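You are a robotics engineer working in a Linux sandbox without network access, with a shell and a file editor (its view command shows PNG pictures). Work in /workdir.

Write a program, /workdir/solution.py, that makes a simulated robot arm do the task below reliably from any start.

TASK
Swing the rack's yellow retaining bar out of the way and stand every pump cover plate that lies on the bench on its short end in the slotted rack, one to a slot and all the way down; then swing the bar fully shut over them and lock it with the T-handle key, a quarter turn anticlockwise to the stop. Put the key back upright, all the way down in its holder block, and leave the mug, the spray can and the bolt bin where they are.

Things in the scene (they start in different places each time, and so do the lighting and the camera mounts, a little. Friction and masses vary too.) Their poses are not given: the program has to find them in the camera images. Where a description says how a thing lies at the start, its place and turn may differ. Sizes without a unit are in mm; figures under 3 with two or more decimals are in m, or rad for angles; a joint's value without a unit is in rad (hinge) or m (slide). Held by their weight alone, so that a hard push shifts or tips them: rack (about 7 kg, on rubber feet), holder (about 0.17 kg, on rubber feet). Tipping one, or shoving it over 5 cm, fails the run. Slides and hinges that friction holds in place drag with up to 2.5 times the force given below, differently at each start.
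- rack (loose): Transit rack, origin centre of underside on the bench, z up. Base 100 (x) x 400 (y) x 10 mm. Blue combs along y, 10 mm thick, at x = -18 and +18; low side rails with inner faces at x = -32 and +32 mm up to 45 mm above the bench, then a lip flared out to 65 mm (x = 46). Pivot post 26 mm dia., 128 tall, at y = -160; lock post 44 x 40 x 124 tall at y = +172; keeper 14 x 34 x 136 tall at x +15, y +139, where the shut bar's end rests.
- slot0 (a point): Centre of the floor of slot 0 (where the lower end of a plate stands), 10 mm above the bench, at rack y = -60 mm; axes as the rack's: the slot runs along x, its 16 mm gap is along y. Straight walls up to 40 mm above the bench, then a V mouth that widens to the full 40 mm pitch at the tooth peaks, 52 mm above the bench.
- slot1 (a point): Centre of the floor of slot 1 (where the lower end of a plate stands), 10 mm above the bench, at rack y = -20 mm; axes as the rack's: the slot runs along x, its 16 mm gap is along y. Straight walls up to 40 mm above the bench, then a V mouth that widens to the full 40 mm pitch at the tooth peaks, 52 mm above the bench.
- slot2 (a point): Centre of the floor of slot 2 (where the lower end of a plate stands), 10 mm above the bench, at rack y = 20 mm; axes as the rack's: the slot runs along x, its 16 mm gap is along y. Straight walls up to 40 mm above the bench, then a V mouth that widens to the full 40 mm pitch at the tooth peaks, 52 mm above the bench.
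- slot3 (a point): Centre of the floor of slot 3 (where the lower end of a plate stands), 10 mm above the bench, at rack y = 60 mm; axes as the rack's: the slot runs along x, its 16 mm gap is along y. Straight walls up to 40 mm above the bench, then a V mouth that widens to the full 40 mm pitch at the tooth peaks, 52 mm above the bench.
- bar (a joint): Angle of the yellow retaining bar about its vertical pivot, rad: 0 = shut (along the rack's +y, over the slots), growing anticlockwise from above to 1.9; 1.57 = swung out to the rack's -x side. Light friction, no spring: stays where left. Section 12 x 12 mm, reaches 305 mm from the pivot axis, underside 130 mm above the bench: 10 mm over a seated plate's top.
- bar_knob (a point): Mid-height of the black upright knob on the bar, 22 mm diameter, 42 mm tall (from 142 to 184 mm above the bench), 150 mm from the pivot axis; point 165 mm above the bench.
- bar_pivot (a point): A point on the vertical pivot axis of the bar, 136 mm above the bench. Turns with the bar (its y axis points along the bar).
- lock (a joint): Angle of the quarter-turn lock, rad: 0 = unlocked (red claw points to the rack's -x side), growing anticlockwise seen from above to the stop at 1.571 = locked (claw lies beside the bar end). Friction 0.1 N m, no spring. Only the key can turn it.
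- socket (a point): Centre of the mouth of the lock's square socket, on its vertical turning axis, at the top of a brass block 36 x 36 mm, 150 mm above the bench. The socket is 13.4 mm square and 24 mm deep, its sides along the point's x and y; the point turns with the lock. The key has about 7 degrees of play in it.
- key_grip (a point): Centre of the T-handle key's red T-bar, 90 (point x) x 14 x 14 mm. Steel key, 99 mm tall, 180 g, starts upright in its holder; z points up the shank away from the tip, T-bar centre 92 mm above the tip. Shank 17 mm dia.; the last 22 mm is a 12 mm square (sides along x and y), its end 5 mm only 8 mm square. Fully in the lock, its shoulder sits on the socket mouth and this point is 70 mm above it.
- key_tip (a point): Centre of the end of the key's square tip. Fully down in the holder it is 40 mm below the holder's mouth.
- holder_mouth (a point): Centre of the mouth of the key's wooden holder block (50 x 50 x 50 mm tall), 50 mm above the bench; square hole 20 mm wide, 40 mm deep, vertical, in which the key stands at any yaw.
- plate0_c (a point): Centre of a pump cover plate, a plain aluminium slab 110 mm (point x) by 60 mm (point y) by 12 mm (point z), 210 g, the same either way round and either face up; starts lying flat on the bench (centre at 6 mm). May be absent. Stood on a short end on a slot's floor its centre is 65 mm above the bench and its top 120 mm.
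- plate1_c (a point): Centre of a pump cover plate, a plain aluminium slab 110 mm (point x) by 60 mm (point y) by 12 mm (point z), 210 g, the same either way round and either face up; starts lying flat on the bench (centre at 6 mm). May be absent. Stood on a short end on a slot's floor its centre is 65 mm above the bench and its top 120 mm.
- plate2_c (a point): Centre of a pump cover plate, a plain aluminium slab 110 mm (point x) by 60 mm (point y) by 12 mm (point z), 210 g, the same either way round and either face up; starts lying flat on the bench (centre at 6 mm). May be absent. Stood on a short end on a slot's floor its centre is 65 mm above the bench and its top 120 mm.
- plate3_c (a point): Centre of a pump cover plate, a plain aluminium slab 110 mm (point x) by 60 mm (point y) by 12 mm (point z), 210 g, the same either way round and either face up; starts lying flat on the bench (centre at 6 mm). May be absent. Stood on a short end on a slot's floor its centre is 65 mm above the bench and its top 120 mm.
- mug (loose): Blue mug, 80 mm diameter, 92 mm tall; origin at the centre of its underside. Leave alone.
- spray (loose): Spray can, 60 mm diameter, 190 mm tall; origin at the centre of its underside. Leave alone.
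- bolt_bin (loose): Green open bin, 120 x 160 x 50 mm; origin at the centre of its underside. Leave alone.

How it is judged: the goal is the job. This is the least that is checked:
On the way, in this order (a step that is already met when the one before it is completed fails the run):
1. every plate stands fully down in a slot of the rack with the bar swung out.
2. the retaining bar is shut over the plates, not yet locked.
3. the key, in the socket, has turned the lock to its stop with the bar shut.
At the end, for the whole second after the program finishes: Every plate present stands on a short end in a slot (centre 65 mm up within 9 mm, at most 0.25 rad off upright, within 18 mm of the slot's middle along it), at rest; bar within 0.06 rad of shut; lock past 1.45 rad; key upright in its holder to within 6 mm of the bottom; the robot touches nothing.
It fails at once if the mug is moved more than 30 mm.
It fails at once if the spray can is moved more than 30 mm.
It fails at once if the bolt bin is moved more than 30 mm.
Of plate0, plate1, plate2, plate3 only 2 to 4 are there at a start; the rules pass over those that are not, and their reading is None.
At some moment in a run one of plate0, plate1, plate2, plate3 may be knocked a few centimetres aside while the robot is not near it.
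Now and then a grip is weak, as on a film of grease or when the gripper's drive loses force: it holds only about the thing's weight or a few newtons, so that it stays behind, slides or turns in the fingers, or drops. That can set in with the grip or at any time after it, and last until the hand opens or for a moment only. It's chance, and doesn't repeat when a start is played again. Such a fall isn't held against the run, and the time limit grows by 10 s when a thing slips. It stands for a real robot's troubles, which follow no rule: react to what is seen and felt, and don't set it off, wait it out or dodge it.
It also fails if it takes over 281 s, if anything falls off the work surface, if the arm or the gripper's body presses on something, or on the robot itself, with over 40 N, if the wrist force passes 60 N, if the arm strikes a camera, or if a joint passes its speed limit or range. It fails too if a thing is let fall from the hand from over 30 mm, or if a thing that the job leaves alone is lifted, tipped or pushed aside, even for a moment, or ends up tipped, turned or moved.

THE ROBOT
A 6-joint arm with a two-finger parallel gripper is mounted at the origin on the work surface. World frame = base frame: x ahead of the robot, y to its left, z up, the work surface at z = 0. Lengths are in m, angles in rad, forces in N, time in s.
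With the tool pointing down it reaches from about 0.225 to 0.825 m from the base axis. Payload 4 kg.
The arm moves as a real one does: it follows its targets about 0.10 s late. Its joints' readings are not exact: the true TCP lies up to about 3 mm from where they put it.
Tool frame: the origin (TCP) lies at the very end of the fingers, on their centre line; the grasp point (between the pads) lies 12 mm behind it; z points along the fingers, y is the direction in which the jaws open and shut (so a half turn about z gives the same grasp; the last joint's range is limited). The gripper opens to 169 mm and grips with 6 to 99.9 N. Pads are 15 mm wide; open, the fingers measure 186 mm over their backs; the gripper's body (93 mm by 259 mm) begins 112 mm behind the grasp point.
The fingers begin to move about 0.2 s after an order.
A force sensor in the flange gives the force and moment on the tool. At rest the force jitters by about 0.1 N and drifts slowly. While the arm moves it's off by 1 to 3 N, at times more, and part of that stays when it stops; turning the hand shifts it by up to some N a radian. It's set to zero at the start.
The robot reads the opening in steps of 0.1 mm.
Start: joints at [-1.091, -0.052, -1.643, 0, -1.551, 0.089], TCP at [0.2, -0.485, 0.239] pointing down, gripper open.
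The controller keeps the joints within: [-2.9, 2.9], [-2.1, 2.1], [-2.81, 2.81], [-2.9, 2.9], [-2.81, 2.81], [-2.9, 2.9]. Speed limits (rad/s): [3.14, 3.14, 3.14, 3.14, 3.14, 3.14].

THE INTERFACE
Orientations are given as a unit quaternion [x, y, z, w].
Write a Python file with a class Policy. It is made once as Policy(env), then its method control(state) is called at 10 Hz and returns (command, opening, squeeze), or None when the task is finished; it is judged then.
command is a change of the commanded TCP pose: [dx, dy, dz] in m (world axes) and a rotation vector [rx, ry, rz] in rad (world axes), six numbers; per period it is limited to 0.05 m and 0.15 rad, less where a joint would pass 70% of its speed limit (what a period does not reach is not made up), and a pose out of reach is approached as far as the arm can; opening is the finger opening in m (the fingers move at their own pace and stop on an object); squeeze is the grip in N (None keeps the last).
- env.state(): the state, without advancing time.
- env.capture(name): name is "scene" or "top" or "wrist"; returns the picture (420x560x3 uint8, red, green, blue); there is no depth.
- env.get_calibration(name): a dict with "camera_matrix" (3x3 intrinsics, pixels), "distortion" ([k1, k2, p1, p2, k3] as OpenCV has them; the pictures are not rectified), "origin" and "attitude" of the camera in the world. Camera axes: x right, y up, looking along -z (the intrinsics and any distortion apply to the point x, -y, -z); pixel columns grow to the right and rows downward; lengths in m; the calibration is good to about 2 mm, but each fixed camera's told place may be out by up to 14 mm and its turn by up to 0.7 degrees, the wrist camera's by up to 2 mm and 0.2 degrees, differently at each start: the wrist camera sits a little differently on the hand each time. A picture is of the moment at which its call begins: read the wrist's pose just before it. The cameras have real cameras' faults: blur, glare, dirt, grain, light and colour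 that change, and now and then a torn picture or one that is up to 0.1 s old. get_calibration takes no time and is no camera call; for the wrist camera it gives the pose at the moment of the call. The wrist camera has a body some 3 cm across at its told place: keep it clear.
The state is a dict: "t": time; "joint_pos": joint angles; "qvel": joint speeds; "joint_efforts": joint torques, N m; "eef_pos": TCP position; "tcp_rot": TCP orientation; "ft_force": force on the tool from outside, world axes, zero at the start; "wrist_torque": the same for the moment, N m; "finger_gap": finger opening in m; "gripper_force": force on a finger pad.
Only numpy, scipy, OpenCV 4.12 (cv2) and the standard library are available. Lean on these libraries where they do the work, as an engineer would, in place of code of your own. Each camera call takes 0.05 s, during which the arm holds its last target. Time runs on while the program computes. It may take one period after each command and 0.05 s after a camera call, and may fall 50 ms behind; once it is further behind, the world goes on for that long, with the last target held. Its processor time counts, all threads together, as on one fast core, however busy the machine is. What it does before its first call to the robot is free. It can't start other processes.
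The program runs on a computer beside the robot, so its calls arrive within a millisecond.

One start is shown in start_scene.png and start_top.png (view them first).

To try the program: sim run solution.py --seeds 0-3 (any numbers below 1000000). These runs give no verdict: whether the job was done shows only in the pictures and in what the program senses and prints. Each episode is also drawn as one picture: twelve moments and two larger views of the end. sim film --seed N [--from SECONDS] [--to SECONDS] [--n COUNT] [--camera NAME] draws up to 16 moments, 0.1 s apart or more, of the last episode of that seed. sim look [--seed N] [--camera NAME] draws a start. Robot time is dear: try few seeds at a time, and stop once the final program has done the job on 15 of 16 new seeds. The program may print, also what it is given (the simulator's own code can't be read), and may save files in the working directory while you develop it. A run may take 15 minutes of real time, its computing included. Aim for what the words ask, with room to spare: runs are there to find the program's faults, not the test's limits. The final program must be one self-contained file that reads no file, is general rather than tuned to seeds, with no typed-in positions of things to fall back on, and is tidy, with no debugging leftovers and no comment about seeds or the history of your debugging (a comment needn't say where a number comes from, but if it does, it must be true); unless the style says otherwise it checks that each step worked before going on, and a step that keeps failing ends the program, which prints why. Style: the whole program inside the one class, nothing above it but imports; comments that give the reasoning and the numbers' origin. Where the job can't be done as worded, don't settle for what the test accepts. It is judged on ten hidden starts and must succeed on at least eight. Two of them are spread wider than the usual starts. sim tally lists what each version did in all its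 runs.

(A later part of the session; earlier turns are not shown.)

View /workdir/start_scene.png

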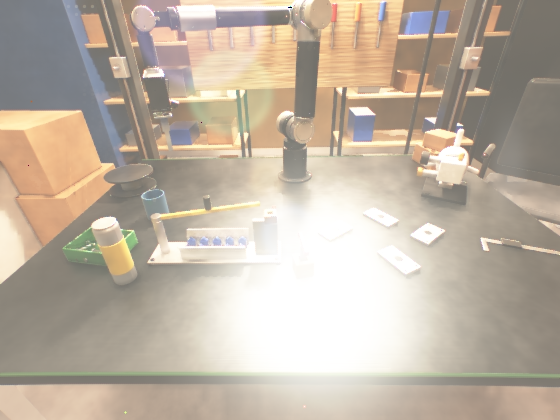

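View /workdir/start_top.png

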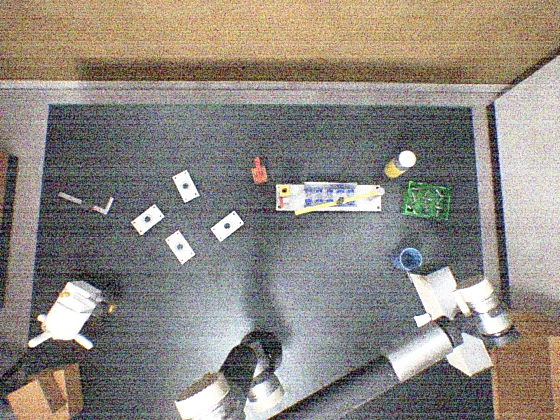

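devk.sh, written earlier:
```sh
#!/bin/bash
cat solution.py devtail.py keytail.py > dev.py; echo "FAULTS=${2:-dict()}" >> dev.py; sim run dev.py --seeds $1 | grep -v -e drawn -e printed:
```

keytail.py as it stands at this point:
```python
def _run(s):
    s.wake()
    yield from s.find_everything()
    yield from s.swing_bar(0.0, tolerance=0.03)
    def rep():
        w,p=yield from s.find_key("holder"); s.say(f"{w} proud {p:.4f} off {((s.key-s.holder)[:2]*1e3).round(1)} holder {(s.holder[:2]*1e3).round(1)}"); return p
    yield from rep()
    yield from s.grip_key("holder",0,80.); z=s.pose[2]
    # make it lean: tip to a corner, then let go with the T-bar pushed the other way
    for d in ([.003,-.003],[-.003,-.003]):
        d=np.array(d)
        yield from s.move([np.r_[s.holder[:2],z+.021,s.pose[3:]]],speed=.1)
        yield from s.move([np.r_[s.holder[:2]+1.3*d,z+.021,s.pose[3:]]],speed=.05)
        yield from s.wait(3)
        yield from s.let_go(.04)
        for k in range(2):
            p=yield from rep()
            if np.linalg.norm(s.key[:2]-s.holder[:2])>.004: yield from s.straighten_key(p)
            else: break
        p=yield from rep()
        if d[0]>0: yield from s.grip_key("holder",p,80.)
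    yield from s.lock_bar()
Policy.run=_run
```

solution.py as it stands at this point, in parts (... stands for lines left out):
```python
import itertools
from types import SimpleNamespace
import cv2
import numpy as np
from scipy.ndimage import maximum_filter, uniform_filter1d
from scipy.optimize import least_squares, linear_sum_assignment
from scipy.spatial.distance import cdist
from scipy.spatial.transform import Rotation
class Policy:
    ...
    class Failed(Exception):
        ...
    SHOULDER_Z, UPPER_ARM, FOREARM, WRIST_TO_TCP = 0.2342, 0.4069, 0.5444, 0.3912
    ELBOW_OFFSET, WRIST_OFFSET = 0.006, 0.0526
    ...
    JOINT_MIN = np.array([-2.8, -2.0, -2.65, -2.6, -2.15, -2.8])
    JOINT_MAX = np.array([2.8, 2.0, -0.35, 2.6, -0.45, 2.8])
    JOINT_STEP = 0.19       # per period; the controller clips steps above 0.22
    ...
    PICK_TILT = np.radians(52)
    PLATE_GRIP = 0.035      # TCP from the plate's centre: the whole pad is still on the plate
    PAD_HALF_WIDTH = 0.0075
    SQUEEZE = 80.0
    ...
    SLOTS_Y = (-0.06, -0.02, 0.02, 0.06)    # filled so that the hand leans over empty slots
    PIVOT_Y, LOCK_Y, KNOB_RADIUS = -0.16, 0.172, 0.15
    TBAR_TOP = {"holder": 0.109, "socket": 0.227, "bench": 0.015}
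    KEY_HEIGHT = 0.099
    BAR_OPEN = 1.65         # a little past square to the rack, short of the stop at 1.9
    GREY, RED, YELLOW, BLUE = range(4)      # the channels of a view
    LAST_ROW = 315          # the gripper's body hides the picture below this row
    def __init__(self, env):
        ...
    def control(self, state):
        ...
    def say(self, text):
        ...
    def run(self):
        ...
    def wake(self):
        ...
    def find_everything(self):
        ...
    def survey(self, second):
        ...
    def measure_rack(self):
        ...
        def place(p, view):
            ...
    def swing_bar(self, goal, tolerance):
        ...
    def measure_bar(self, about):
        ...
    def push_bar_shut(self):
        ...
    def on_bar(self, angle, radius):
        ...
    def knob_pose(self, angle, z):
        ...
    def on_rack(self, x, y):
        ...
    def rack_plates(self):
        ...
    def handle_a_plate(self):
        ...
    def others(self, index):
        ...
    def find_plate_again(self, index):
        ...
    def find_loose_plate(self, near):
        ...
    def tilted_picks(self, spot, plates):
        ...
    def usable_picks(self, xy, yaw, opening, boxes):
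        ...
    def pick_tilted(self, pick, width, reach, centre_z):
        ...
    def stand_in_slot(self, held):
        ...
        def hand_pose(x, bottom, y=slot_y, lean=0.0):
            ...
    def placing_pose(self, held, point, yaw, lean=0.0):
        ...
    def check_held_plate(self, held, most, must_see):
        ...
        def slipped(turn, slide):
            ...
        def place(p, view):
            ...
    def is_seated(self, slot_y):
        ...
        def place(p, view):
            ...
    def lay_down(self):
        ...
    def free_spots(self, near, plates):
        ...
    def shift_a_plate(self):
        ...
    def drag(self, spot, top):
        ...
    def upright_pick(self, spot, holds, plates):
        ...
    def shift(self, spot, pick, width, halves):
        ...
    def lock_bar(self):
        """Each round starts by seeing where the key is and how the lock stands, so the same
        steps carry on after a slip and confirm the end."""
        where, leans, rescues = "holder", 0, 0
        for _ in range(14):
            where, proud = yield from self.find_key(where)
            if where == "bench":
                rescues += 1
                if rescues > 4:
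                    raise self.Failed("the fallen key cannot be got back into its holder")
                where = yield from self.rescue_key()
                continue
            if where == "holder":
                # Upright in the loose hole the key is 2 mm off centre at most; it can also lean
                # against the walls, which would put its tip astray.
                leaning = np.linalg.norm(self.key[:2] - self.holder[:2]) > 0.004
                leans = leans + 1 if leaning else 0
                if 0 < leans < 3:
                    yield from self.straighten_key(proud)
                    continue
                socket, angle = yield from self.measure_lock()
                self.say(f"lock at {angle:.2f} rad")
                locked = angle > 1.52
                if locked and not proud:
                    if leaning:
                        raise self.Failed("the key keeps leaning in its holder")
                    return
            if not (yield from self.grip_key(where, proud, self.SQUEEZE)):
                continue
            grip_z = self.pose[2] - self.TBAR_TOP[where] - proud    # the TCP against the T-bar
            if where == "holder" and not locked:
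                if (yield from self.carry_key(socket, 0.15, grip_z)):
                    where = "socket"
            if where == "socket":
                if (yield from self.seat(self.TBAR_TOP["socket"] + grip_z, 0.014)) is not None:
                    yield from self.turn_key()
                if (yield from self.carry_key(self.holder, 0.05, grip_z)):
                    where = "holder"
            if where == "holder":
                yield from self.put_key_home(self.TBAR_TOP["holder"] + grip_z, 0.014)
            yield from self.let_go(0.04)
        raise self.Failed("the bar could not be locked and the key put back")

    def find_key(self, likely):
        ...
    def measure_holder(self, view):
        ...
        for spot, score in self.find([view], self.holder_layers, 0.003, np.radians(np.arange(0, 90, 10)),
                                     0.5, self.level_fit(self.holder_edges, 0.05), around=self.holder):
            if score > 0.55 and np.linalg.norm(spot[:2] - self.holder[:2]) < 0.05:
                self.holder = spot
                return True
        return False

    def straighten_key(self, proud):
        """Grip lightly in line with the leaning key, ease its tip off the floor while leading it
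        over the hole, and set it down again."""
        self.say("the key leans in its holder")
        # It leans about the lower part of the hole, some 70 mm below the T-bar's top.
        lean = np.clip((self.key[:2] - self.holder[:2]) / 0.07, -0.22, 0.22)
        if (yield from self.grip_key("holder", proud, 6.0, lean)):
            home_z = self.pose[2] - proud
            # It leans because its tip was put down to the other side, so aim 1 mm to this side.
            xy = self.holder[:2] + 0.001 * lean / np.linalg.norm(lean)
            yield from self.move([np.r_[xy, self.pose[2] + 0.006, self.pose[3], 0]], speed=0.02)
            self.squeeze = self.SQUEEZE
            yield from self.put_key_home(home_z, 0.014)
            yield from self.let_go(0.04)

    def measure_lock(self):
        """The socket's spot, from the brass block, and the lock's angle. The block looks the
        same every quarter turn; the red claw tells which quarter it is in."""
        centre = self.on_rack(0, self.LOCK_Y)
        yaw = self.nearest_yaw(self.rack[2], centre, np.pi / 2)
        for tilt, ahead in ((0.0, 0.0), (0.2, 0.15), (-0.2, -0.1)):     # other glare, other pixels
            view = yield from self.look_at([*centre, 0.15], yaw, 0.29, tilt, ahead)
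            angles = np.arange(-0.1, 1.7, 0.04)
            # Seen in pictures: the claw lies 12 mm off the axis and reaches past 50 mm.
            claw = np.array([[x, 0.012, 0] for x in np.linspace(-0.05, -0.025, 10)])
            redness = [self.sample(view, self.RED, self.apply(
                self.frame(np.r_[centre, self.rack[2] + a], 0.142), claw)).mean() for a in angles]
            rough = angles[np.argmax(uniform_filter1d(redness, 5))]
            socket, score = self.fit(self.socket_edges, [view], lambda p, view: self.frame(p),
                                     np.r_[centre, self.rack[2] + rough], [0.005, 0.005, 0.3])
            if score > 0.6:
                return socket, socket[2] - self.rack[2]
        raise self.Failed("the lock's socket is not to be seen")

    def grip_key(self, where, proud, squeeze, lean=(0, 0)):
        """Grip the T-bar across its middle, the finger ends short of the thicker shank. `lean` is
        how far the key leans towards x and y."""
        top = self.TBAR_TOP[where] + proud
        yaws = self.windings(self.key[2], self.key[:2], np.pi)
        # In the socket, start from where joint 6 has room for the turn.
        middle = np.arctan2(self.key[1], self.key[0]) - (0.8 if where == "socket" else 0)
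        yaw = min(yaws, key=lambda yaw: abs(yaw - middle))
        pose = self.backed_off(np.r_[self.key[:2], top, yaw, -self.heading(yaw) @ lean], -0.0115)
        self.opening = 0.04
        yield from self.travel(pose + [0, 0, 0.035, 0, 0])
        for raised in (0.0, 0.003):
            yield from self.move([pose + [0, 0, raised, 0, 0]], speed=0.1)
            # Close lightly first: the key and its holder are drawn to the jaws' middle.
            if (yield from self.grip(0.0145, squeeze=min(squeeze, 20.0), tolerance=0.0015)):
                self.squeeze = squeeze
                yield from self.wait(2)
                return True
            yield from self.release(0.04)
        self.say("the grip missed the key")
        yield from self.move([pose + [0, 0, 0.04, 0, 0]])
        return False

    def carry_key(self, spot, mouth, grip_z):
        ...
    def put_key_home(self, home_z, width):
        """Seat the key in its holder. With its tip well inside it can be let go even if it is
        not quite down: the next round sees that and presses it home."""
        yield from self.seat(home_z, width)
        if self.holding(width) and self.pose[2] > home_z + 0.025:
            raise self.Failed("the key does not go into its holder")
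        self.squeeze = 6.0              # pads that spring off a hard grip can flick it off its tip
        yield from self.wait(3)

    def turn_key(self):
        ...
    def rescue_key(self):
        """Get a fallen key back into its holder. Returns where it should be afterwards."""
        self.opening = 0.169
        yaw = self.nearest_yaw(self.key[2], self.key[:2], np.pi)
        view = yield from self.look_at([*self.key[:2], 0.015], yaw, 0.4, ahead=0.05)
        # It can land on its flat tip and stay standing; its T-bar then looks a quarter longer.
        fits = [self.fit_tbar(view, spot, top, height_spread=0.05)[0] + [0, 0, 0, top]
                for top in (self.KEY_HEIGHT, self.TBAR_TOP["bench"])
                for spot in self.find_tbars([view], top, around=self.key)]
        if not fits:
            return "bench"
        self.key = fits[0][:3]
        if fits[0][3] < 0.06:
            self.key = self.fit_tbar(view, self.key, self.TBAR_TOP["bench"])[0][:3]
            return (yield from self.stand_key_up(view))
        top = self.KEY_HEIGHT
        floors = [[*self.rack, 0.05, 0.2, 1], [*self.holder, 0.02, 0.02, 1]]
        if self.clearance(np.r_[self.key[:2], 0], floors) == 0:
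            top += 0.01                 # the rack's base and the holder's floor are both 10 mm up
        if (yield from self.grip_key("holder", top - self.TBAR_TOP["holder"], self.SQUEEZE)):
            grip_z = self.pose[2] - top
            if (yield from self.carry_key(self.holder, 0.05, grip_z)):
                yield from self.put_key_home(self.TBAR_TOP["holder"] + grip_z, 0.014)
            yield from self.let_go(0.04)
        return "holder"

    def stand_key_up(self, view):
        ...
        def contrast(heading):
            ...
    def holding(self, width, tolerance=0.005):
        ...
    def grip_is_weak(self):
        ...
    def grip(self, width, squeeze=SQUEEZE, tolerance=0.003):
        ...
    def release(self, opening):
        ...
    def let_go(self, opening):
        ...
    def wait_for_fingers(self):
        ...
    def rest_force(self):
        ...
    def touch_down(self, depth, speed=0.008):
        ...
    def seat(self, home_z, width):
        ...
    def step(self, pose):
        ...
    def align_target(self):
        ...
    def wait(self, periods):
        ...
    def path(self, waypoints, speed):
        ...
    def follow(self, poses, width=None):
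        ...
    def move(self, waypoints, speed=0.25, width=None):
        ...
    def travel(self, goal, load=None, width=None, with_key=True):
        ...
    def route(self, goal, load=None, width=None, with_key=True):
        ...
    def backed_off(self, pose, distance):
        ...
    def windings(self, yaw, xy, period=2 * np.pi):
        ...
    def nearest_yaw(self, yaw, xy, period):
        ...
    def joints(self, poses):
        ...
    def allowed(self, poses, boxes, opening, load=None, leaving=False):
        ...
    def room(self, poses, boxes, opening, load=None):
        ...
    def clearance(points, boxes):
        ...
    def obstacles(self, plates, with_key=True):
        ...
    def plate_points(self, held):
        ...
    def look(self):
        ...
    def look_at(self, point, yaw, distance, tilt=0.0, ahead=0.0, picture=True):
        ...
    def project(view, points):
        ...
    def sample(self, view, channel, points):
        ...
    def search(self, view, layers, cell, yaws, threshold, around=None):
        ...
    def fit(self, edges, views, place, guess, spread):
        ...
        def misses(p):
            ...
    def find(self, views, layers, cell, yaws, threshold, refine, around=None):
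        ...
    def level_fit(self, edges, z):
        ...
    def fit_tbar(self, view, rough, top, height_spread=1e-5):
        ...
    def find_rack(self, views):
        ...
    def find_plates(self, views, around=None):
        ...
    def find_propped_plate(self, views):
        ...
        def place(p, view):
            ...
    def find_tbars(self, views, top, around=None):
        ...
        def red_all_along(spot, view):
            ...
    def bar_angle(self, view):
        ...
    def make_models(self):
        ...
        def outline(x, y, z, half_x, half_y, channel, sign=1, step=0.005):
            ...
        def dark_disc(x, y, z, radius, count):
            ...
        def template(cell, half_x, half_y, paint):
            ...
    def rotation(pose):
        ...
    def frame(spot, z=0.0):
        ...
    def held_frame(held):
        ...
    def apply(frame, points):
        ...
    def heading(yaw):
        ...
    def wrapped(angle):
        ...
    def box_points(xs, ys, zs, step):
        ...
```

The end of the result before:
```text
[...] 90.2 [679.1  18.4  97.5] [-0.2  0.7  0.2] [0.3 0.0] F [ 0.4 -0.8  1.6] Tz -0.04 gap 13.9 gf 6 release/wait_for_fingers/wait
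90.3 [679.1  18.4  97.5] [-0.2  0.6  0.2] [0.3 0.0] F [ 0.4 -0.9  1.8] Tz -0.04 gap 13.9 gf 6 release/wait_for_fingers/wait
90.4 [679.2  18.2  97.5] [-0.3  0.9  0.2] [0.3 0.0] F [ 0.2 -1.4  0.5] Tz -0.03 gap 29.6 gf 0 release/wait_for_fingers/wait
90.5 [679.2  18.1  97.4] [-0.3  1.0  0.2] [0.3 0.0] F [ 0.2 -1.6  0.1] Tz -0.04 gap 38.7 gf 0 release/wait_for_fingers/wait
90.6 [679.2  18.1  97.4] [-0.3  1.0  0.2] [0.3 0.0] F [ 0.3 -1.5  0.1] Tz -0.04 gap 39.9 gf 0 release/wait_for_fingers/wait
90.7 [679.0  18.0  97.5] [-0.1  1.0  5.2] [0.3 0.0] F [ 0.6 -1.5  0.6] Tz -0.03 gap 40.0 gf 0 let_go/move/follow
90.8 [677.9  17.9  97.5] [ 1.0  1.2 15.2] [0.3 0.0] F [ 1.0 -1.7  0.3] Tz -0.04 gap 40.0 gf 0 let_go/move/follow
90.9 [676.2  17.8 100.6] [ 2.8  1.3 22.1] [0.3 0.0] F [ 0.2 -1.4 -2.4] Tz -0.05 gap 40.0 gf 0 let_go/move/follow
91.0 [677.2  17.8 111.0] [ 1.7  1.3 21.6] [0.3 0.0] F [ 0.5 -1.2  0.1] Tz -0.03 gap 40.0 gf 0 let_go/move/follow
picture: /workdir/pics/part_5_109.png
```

```bash
cd /workdir && python3 - <<'E'
exec(open('ed.py').read())
between('''    def straighten_key''','''    def measure_lock''','''    def straighten_key(self, proud):
        """Friction keeps a gripped key at the slant it had, so the hand tilts to match it, eases
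        the tip off the floor and comes upright. The hand tilts only about its jaw axis: it takes
        the T-bar by the sides or by the ends, whichever mends more of the lean."""
        self.say("the key is not upright and down in its holder")
        off = self.key[:2] - self.holder[:2]
        turn, width = max(((0.0, 0.014), (np.pi / 2, 0.09)),
                          key=lambda hold: abs(off @ self.heading(self.key[2] + hold[0])))
        yaw = self.nearest_yaw(self.key[2] + turn, self.key[:2], np.pi)
        along = off @ self.heading(yaw)
        # It leans about a point in the hole 70 mm below its top; if proud, it stands on the rim.
        slant, xy = along / 0.07, self.key[:2] - along * self.heading(yaw)
        if proud:
            slant, xy = 0.0, self.holder[:2]
        pose = self.backed_off(np.r_[self.key[:2], self.TBAR_TOP["holder"] + proud, yaw, -slant], -0.0115)
        self.opening = width + 0.026
        yield from self.travel(pose + [0, 0, 0.035, 0, 0])
        yield from self.move([pose], speed=0.1)
        if (yield from self.grip(width, squeeze=20.0)):
            yield from self.move([pose + [0, 0, 0.004, 0, 0], np.r_[xy, pose[2] + 0.005, yaw, 0]], speed=0.02)
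            yield from self.wait(3)
            yield from self.put_key_home(pose[2] - proud, width)
        yield from self.let_go(width + 0.026)

''')
rep('''    def grip_key(self, where, proud, squeeze, lean=(0, 0)):
        """Grip the T-bar across its middle, the finger ends short of the thicker shank. `lean` is
        how far the key leans towards x and y."""''','''    def grip_key(self, where, proud):
        """Grip the T-bar across its middle, the finger ends short of the thicker shank."""''')
rep('''        yaw = min(yaws, key=lambda yaw: abs(yaw - middle))
        pose = self.backed_off(np.r_[self.key[:2], top, yaw, -self.heading(yaw) @ lean], -0.0115)
''','''        pose = np.r_[self.key[:2], top - 0.0115, min(yaws, key=lambda yaw: abs(yaw - middle)), 0]
''')
rep('''squeeze=min(squeeze, 20.0), tolerance=0.0015)):
                self.squeeze = squeeze''','''squeeze=20.0, tolerance=0.0015)):
                self.squeeze = self.SQUEEZE''')
rep('self.grip_key(where, proud, self.SQUEEZE)','self.grip_key(where, proud)')
rep('self.TBAR_TOP["holder"], self.SQUEEZE)):','self.TBAR_TOP["holder"])):')
rep('where, leans, rescues =','where, tries, rescues =')
between('''                leaning = np''','''            if not (yield from self.grip_key''','''                askew = proud or np.linalg.norm(self.key[:2] - self.holder[:2]) > 0.004
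                tries = tries + 1 if askew else 0
                if 0 < tries < 4:
                    yield from self.straighten_key(proud)
                    continue
                socket, angle = yield from self.measure_lock()
                self.say(f"lock at {angle:.2f} rad")
                if angle > 1.52:
                    if askew:
                        raise self.Failed("the key will not stand straight in its holder")
                    return
''')
rep('if where == "holder" and not locked:','if where == "holder":')
rep('sees that and presses it home."""','sees that and sets it right."""')
save()
E
cat > keytail.py <<'E'
def _run(s):
    s.wake()
    yield from s.find_everything()
    yield from s.swing_bar(0.0, tolerance=0.03)
    def rep():
        w,p=yield from s.find_key("holder"); s.say(f"{w} proud {p:.4f} off {((s.key-s.holder)[:2]*1e3).round(1)} holder {(s.holder[:2]*1e3).round(1)}"); return p
    p=yield from rep()
    for d in ([.003,-.003],[-.003,-.003],[-.003,.0035]):
        d=np.array(d)
        yield from s.grip_key("holder",0); z=s.pose[2]
        yield from s.move([np.r_[s.holder[:2],z+.021,s.pose[3:]]],speed=.1)
        yield from s.move([np.r_[s.holder[:2]+1.3*d,z+.021,s.pose[3:]]],speed=.05)
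        yield from s.wait(3)
        yield from s.let_go(.04)
        for k in range(4):
            p=yield from rep()
            if k<3 and (p or np.linalg.norm(s.key[:2]-s.holder[:2])>.004): yield from s.straighten_key(p)
            else: break
Policy.run=_run
E
./devk.sh 109
```

```text
seed 109: ran (84.56 s, 1.51 s of it while the program computed)
  peaks (forces smoothed over 0.04 s; joint_speed as a share of its limit): {'wrist_N': 15.8, 'joint_speed': 0.45}
      15.8 s  rack at [ 0.44  -0.245 -0.073], key at [0.68  0.018 0.004], 4 plates
      22.1 s  bar at 0.005 rad
      24.1 s  holder proud 0.0000 off [-0.4 -0.3] holder [678.1  21.9]
      29.7 s  holder proud 0.0152 off [ 2.3 -2.8] holder [677.5  21.9]
      29.7 s  the key is not upright and down in its holder
      39.7 s  holder proud 0.0000 off [ 0.7 -1.8] holder [677.5  21.9]
      45.3 s  holder proud 0.0000 off [ 7.1 10. ] holder [678.7  21.9]
      45.3 s  the key is not upright and down in its holder
      54.6 s  holder proud 0.0000 off [6.9 2.7] holder [677.9  22.1]
      54.6 s  the key is not upright and down in its holder
      61.4 s  holder proud 0.0000 off [-1.5 -1.1] holder [677.8  21.8]
      66.9 s  holder proud 0.0000 off [  6.4 -11.2] holder [676.5  22.1]
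      66.9 s  the key is not upright and down in its holder
      76.4 s  holder proud 0.0000 off [ 6.8 -2.1] holder [676.9  22.5]
      76.4 s  the key is not upright and down in its holder
      83.1 s  holder proud 0.0000 off [-1.9 -0.1] holder [676.8  22.4]
      83.1 s  done
    log 360642 mount [-0.0004 -0.0028 -0.0007]
1 run
```

```bash
cd /workdir && awk 'length>110{print FILENAME": "FNR}' solution.py; python3 -m pyflakes solution.py 2>&1 | head; sed -n 587,630p solution.py; md5sum solution.py; sim run solution.py --seeds 110-113
```

```text
    # ------------------------------------------------------------------ the key

    def lock_bar(self):
        """Each round starts by seeing where the key is and how the lock stands, so the same
        steps carry on after a slip and confirm the end."""
        where, tries, rescues = "holder", 0, 0
        for _ in range(14):
            where, proud = yield from self.find_key(where)
            if where == "bench":
                rescues += 1
                if rescues > 4:
                    raise self.Failed("the fallen key cannot be got back into its holder")
                where = yield from self.rescue_key()
                continue
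            if where == "holder":
                # Upright in the loose hole the key is 2 mm off centre at most; it can also lean
                # against the walls, which would put its tip astray.
                askew = proud or np.linalg.norm(self.key[:2] - self.holder[:2]) > 0.004
                tries = tries + 1 if askew else 0
                if 0 < tries < 4:
                    yield from self.straighten_key(proud)
                    continue
                socket, angle = yield from self.measure_lock()
                self.say(f"lock at {angle:.2f} rad")
                if angle > 1.52:
                    if askew:
                        raise self.Failed("the key will not stand straight in its holder")
                    return
            if not (yield from self.grip_key(where, proud)):
                continue
            grip_z = self.pose[2] - self.TBAR_TOP[where] - proud    # the TCP against the T-bar
            if where == "holder":
                if (yield from self.carry_key(socket, 0.15, grip_z)):
                    where = "socket"
            if where == "socket":
                if (yield from self.seat(self.TBAR_TOP["socket"] + grip_z, 0.014)) is not None:
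                    yield from self.turn_key()
                if (yield from self.carry_key(self.holder, 0.05, grip_z)):
                    where = "holder"
            if where == "holder":
                yield from self.put_key_home(self.TBAR_TOP["holder"] + grip_z, 0.014)
            yield from self.let_go(0.04)
        raise self.Failed("the bar could not be locked and the key put back")

d8d41940a3b1df06f2fc170d271eb44c  solution.py
seed 110: ran (140.49 s, 1.39 s of it while the program computed)
  peaks (forces smoothed over 0.04 s; joint_speed as a share of its limit): {'wrist_N': 17.26, 'joint_speed': 0.5}
  printed:
      15.5 s  rack at [ 0.498 -0.228 -0.001], key at [0.673 0.058 0.143], 4 plates
      22.1 s  bar at 1.645 rad
      39.9 s  plate 1 stands in its slot
      57.8 s  plate 2 stands in its slot
      74.2 s  plate 3 stands in its slot
      75.6 s  moving a plate that cannot be taken as it lies
     101.4 s  plate 4 stands in its slot
     110.3 s  bar at 0.005 rad
     113.8 s  lock at 0.06 rad
     139.0 s  lock at 1.58 rad
     139.0 s  done
seed 111: ran (142.42 s, 1.93 s of it while the program computed)
  peaks (forces smoothed over 0.04 s; joint_speed as a share of its limit): {'wrist_N': 12.11, 'joint_speed': 0.55}
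  printed:
      15.8 s  rack at [ 0.588 -0.199  0.062], key at [0.662 0.083 0.522], 3 plates
      22.3 s  bar at 1.645 rad
      39.6 s  plate 1 stands in its slot
      43.8 s  the plate has moved
      61.4 s  plate 2 stands in its slot
      64.0 s  moving a plate that cannot be taken as it lies
      78.0 s  the plate has slipped out of the hand
      95.3 s  plate 3 stands in its slot
     110.8 s  bar at 0.005 rad
     114.3 s  lock at 0.16 rad
     141.0 s  lock at 1.57 rad
     141.0 s  done
seed 112: ran (128.06 s, 1.81 s of it while the program computed)
  peaks (forces smoothed over 0.04 s; joint_speed as a share of its limit): {'wrist_N': 13.72, 'joint_speed': 0.48}
  printed:
      15.8 s  rack at [ 0.527 -0.243 -0.195], key at [0.571 0.009 2.969], 3 plates
      22.0 s  bar at 1.650 rad
      38.9 s  plate 1 stands in its slot
      55.8 s  plate 2 stands in its slot
      57.9 s  moving a plate that cannot be taken as it lies
      82.3 s  plate 3 stands in its slot
      97.5 s  bar at 0.005 rad
     100.6 s  lock at 0.19 rad
     126.6 s  lock at 1.58 rad
     126.6 s  done
seed 113: ran (133.86 s, 1.66 s of it while the program computed)
  peaks (forces smoothed over 0.04 s; joint_speed as a share of its limit): {'wrist_N': 11.95, 'joint_speed': 0.49}
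  printed:
      15.6 s  rack at [ 0.578 -0.203  0.04 ], key at [ 0.71  -0.041  2.837], 2 plates
      22.2 s  bar at 1.645 rad
      24.6 s  moving a plate that cannot be taken as it lies
      36.9 s  the plate has slipped out of the hand
      59.4 s  plate 1 stands in its slot
      62.0 s  moving a plate that cannot be taken as it lies
      87.5 s  plate 2 stands in its slot
     102.9 s  bar at 0.005 rad
     105.9 s  lock at 0.08 rad
     132.4 s  lock at 1.57 rad
     132.4 s  done
seed 110 drawn, picture: /workdir/pics/film_45_110.png
seed 111 drawn, picture: /workdir/pics/film_45_111.png
seed 112 drawn, picture: /workdir/pics/film_45_112.png
seed 113 drawn, picture: /workdir/pics/film_45_113.png
4 run
```

```bash
cd /workdir && cat > ends.py <<'E'
import sys,glob,cv2,numpy as np,os
rows=[]
for s in sys.argv[1:]:
    im=cv2.imread(max(glob.glob(f'pics/film_*_{s}.png'),key=os.path.getmtime))
    r=np.hstack([cv2.resize(im[0:225,0:300],(400,300)),cv2.resize(im[450:675,900:1200],(400,300)),cv2.resize(im[675:],(800,300))])
    cv2.putText(r,s,(300,290),0,.9,(0,255,0),2);rows.append(r)
cv2.imwrite('ends.png',np.vstack(rows))
E
python3 ends.py 110 111 112 113; sim run solution.py --seeds 114-117 | grep -v -e drawn -e printed: -e "moving a"
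```

View /workdir/ends.png

```text
seed 114: ran (177.66 s, 2.51 s of it while the program computed)
  peaks (forces smoothed over 0.04 s; joint_speed as a share of its limit): {'wrist_N': 12.97, 'joint_speed': 0.54}
      15.8 s  rack at [ 0.453 -0.189  0.079], key at [0.58  0.024 3.031], 5 plates
      22.1 s  bar at 1.650 rad
      40.6 s  plate 1 stands in its slot
      44.0 s  the plate is not where it was
      83.8 s  plate 2 stands in its slot
     112.2 s  plate 3 stands in its slot
     138.6 s  plate 4 stands in its slot
     147.5 s  bar at 0.005 rad
     150.6 s  lock at 0.00 rad
     176.2 s  lock at 1.58 rad
     176.2 s  done
seed 115: ran (140.52 s, 1.97 s of it while the program computed)
  peaks (forces smoothed over 0.04 s; joint_speed as a share of its limit): {'wrist_N': 15.6, 'joint_speed': 0.56}
      16.0 s  rack at [ 0.448 -0.116  0.125], key at [ 0.567 -0.041  2.97 ], 2 plates
      22.6 s  bar at 1.650 rad
      29.2 s  the plate is slipping in the hand
      47.0 s  plate 1 stands in its slot
      75.1 s  plate 2 stands in its slot
      90.3 s  bar at 0.010 rad
      93.3 s  lock at 0.05 rad
      97.0 s  the key has slipped
     103.2 s  lock at 0.06 rad
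     139.1 s  lock at 1.59 rad
     139.1 s  done
seed 116: ran (107.1 s, 1.8 s of it while the program computed)
  peaks (forces smoothed over 0.04 s; joint_speed as a share of its limit): {'wrist_N': 11.28, 'joint_speed': 0.5}
      15.8 s  rack at [ 0.504 -0.247  0.176], key at [ 0.715 -0.026 -0.027], 2 plates
      22.3 s  bar at 1.655 rad
      40.7 s  plate 1 stands in its slot
      61.6 s  plate 2 stands in its slot
      77.3 s  bar at 0.005 rad
      80.8 s  lock at 0.08 rad
     105.7 s  lock at 1.58 rad
     105.7 s  done
seed 117: ran (149.88 s, 1.73 s of it while the program computed)
  peaks (forces smoothed over 0.04 s; joint_speed as a share of its limit): {'wrist_N': 13.94, 'joint_speed': 0.5}
      16.0 s  rack at [ 0.528 -0.265 -0.058], key at [ 0.708 -0.003  2.985], 4 plates
      22.1 s  bar at 1.650 rad
      40.2 s  plate 1 stands in its slot
      57.2 s  plate 2 stands in its slot
      83.7 s  plate 3 stands in its slot
     109.2 s  plate 4 stands in its slot
     118.1 s  bar at 0.000 rad
     121.4 s  lock at 0.01 rad
     148.4 s  lock at 1.58 rad
     148.4 s  done
4 run
```

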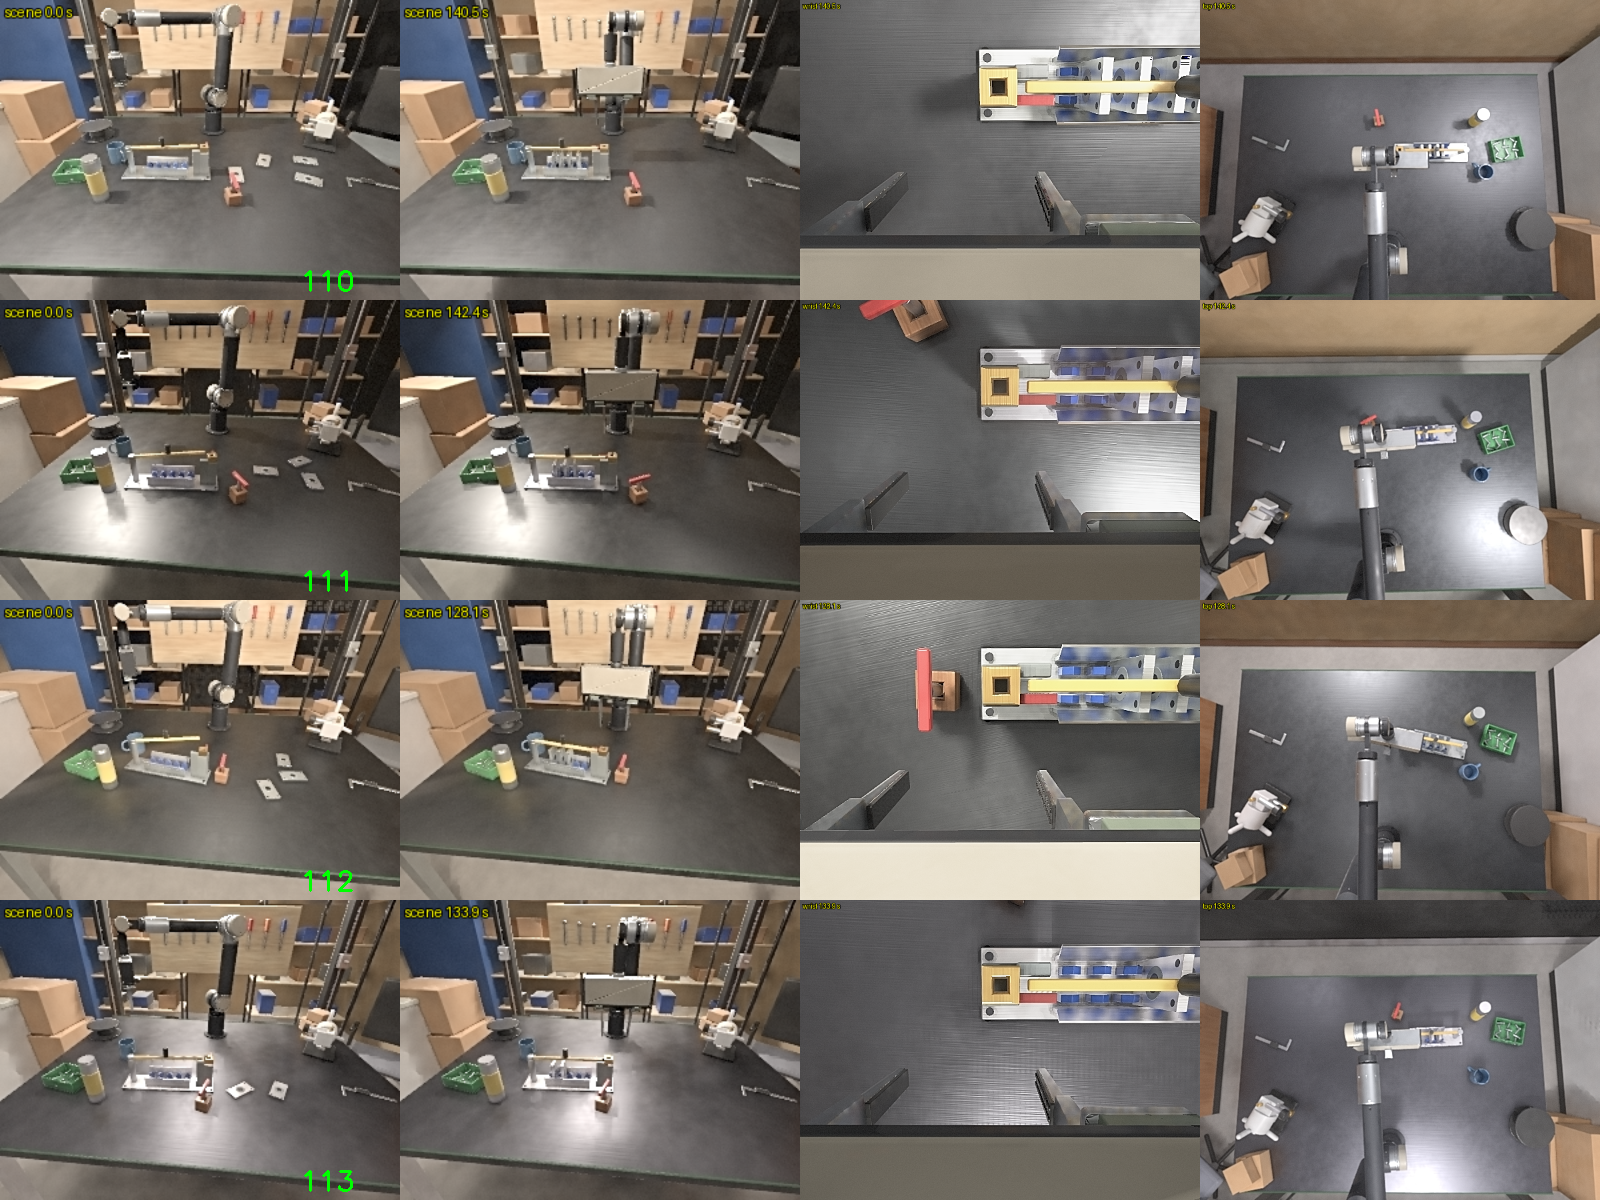

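```bash
cd /workdir && sim film --seed 115 --from 104 --to 137 --n 16 --camera wrist; sim run solution.py --seeds 118-121 | grep -v -e drawn -e printed: -e "moving a"; python3 ends.py 114 115 116 117; cp $(ls -t pics/part_*_115.png | head -1) p.png
```

View /workdir/ends.png

View /workdir/p.png

```text
picture: /workdir/pics/part_6_115.png
seed 118: ran (131.69 s, 1.79 s of it while the program computed)
  peaks (forces smoothed over 0.04 s; joint_speed as a share of its limit): {'wrist_N': 14.91, 'joint_speed': 0.5}
      15.6 s  rack at [ 0.545 -0.142 -0.119], key at [0.685 0.008 0.496], 3 plates
      22.2 s  bar at 1.645 rad
      39.7 s  plate 1 stands in its slot
      43.8 s  the plate has moved
      61.3 s  plate 2 stands in its slot
      85.3 s  plate 3 stands in its slot
     100.3 s  bar at 0.005 rad
     104.1 s  lock at 0.17 rad
     130.2 s  lock at 1.58 rad
     130.2 s  done
seed 119: ran (125.83 s, 1.83 s of it while the program computed)
  peaks (forces smoothed over 0.04 s; joint_speed as a share of its limit): {'wrist_N': 13.34, 'joint_speed': 0.5}
      15.8 s  rack at [ 0.517 -0.24  -0.148], key at [0.651 0.043 2.745], 2 plates
      22.3 s  bar at 1.640 rad
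      52.1 s  plate 1 stands in its slot
      79.6 s  plate 2 stands in its slot
      94.8 s  bar at 0.005 rad
      98.0 s  lock at 0.07 rad
     124.4 s  lock at 1.56 rad
     124.4 s  done
seed 120: ran (243.61 s, 6.31 s of it while the program computed)
  peaks (forces smoothed over 0.04 s; joint_speed as a share of its limit): {'wrist_N': 12.14, 'joint_speed': 0.49}
      16.0 s  rack at [ 0.521 -0.267  0.057], key at [0.66  0.006 3.002], 3 plates
      22.5 s  bar at 1.615 rad
      44.2 s  plate 1 stands in its slot
      48.6 s  the plate is not where it was
      83.7 s  plate 2 stands in its slot
      88.1 s  the plate is not where it was
      96.7 s  the plate is not where it was
     105.3 s  the plate is not where it was
     113.9 s  the plate is not where it was
     122.5 s  the plate is not where it was
     131.1 s  the plate is not where it was
     139.6 s  the plate is not where it was
     148.2 s  the plate is not where it was
     156.9 s  the plate is not where it was
     165.4 s  the plate is not where it was
     173.9 s  the plate is not where it was
     208.5 s  plate 3 stands in its slot
     224.2 s  bar at 0.000 rad
     241.7 s  giving up: the key is lost
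seed 121: ran (116.0 s, 2.05 s of it while the program computed)
  peaks (forces smoothed over 0.04 s; joint_speed as a share of its limit): {'wrist_N': 13.11, 'joint_speed': 0.49}
      16.1 s  rack at [ 0.455 -0.219  0.03 ], key at [ 0.648  0.118 -0.077], 2 plates
      22.5 s  bar at 1.645 rad
      41.0 s  plate 1 stands in its slot
      69.4 s  plate 2 stands in its slot
      84.8 s  bar at 0.005 rad
      88.3 s  lock at 0.17 rad
     114.5 s  lock at 1.57 rad
     114.5 s  done
4 run
```

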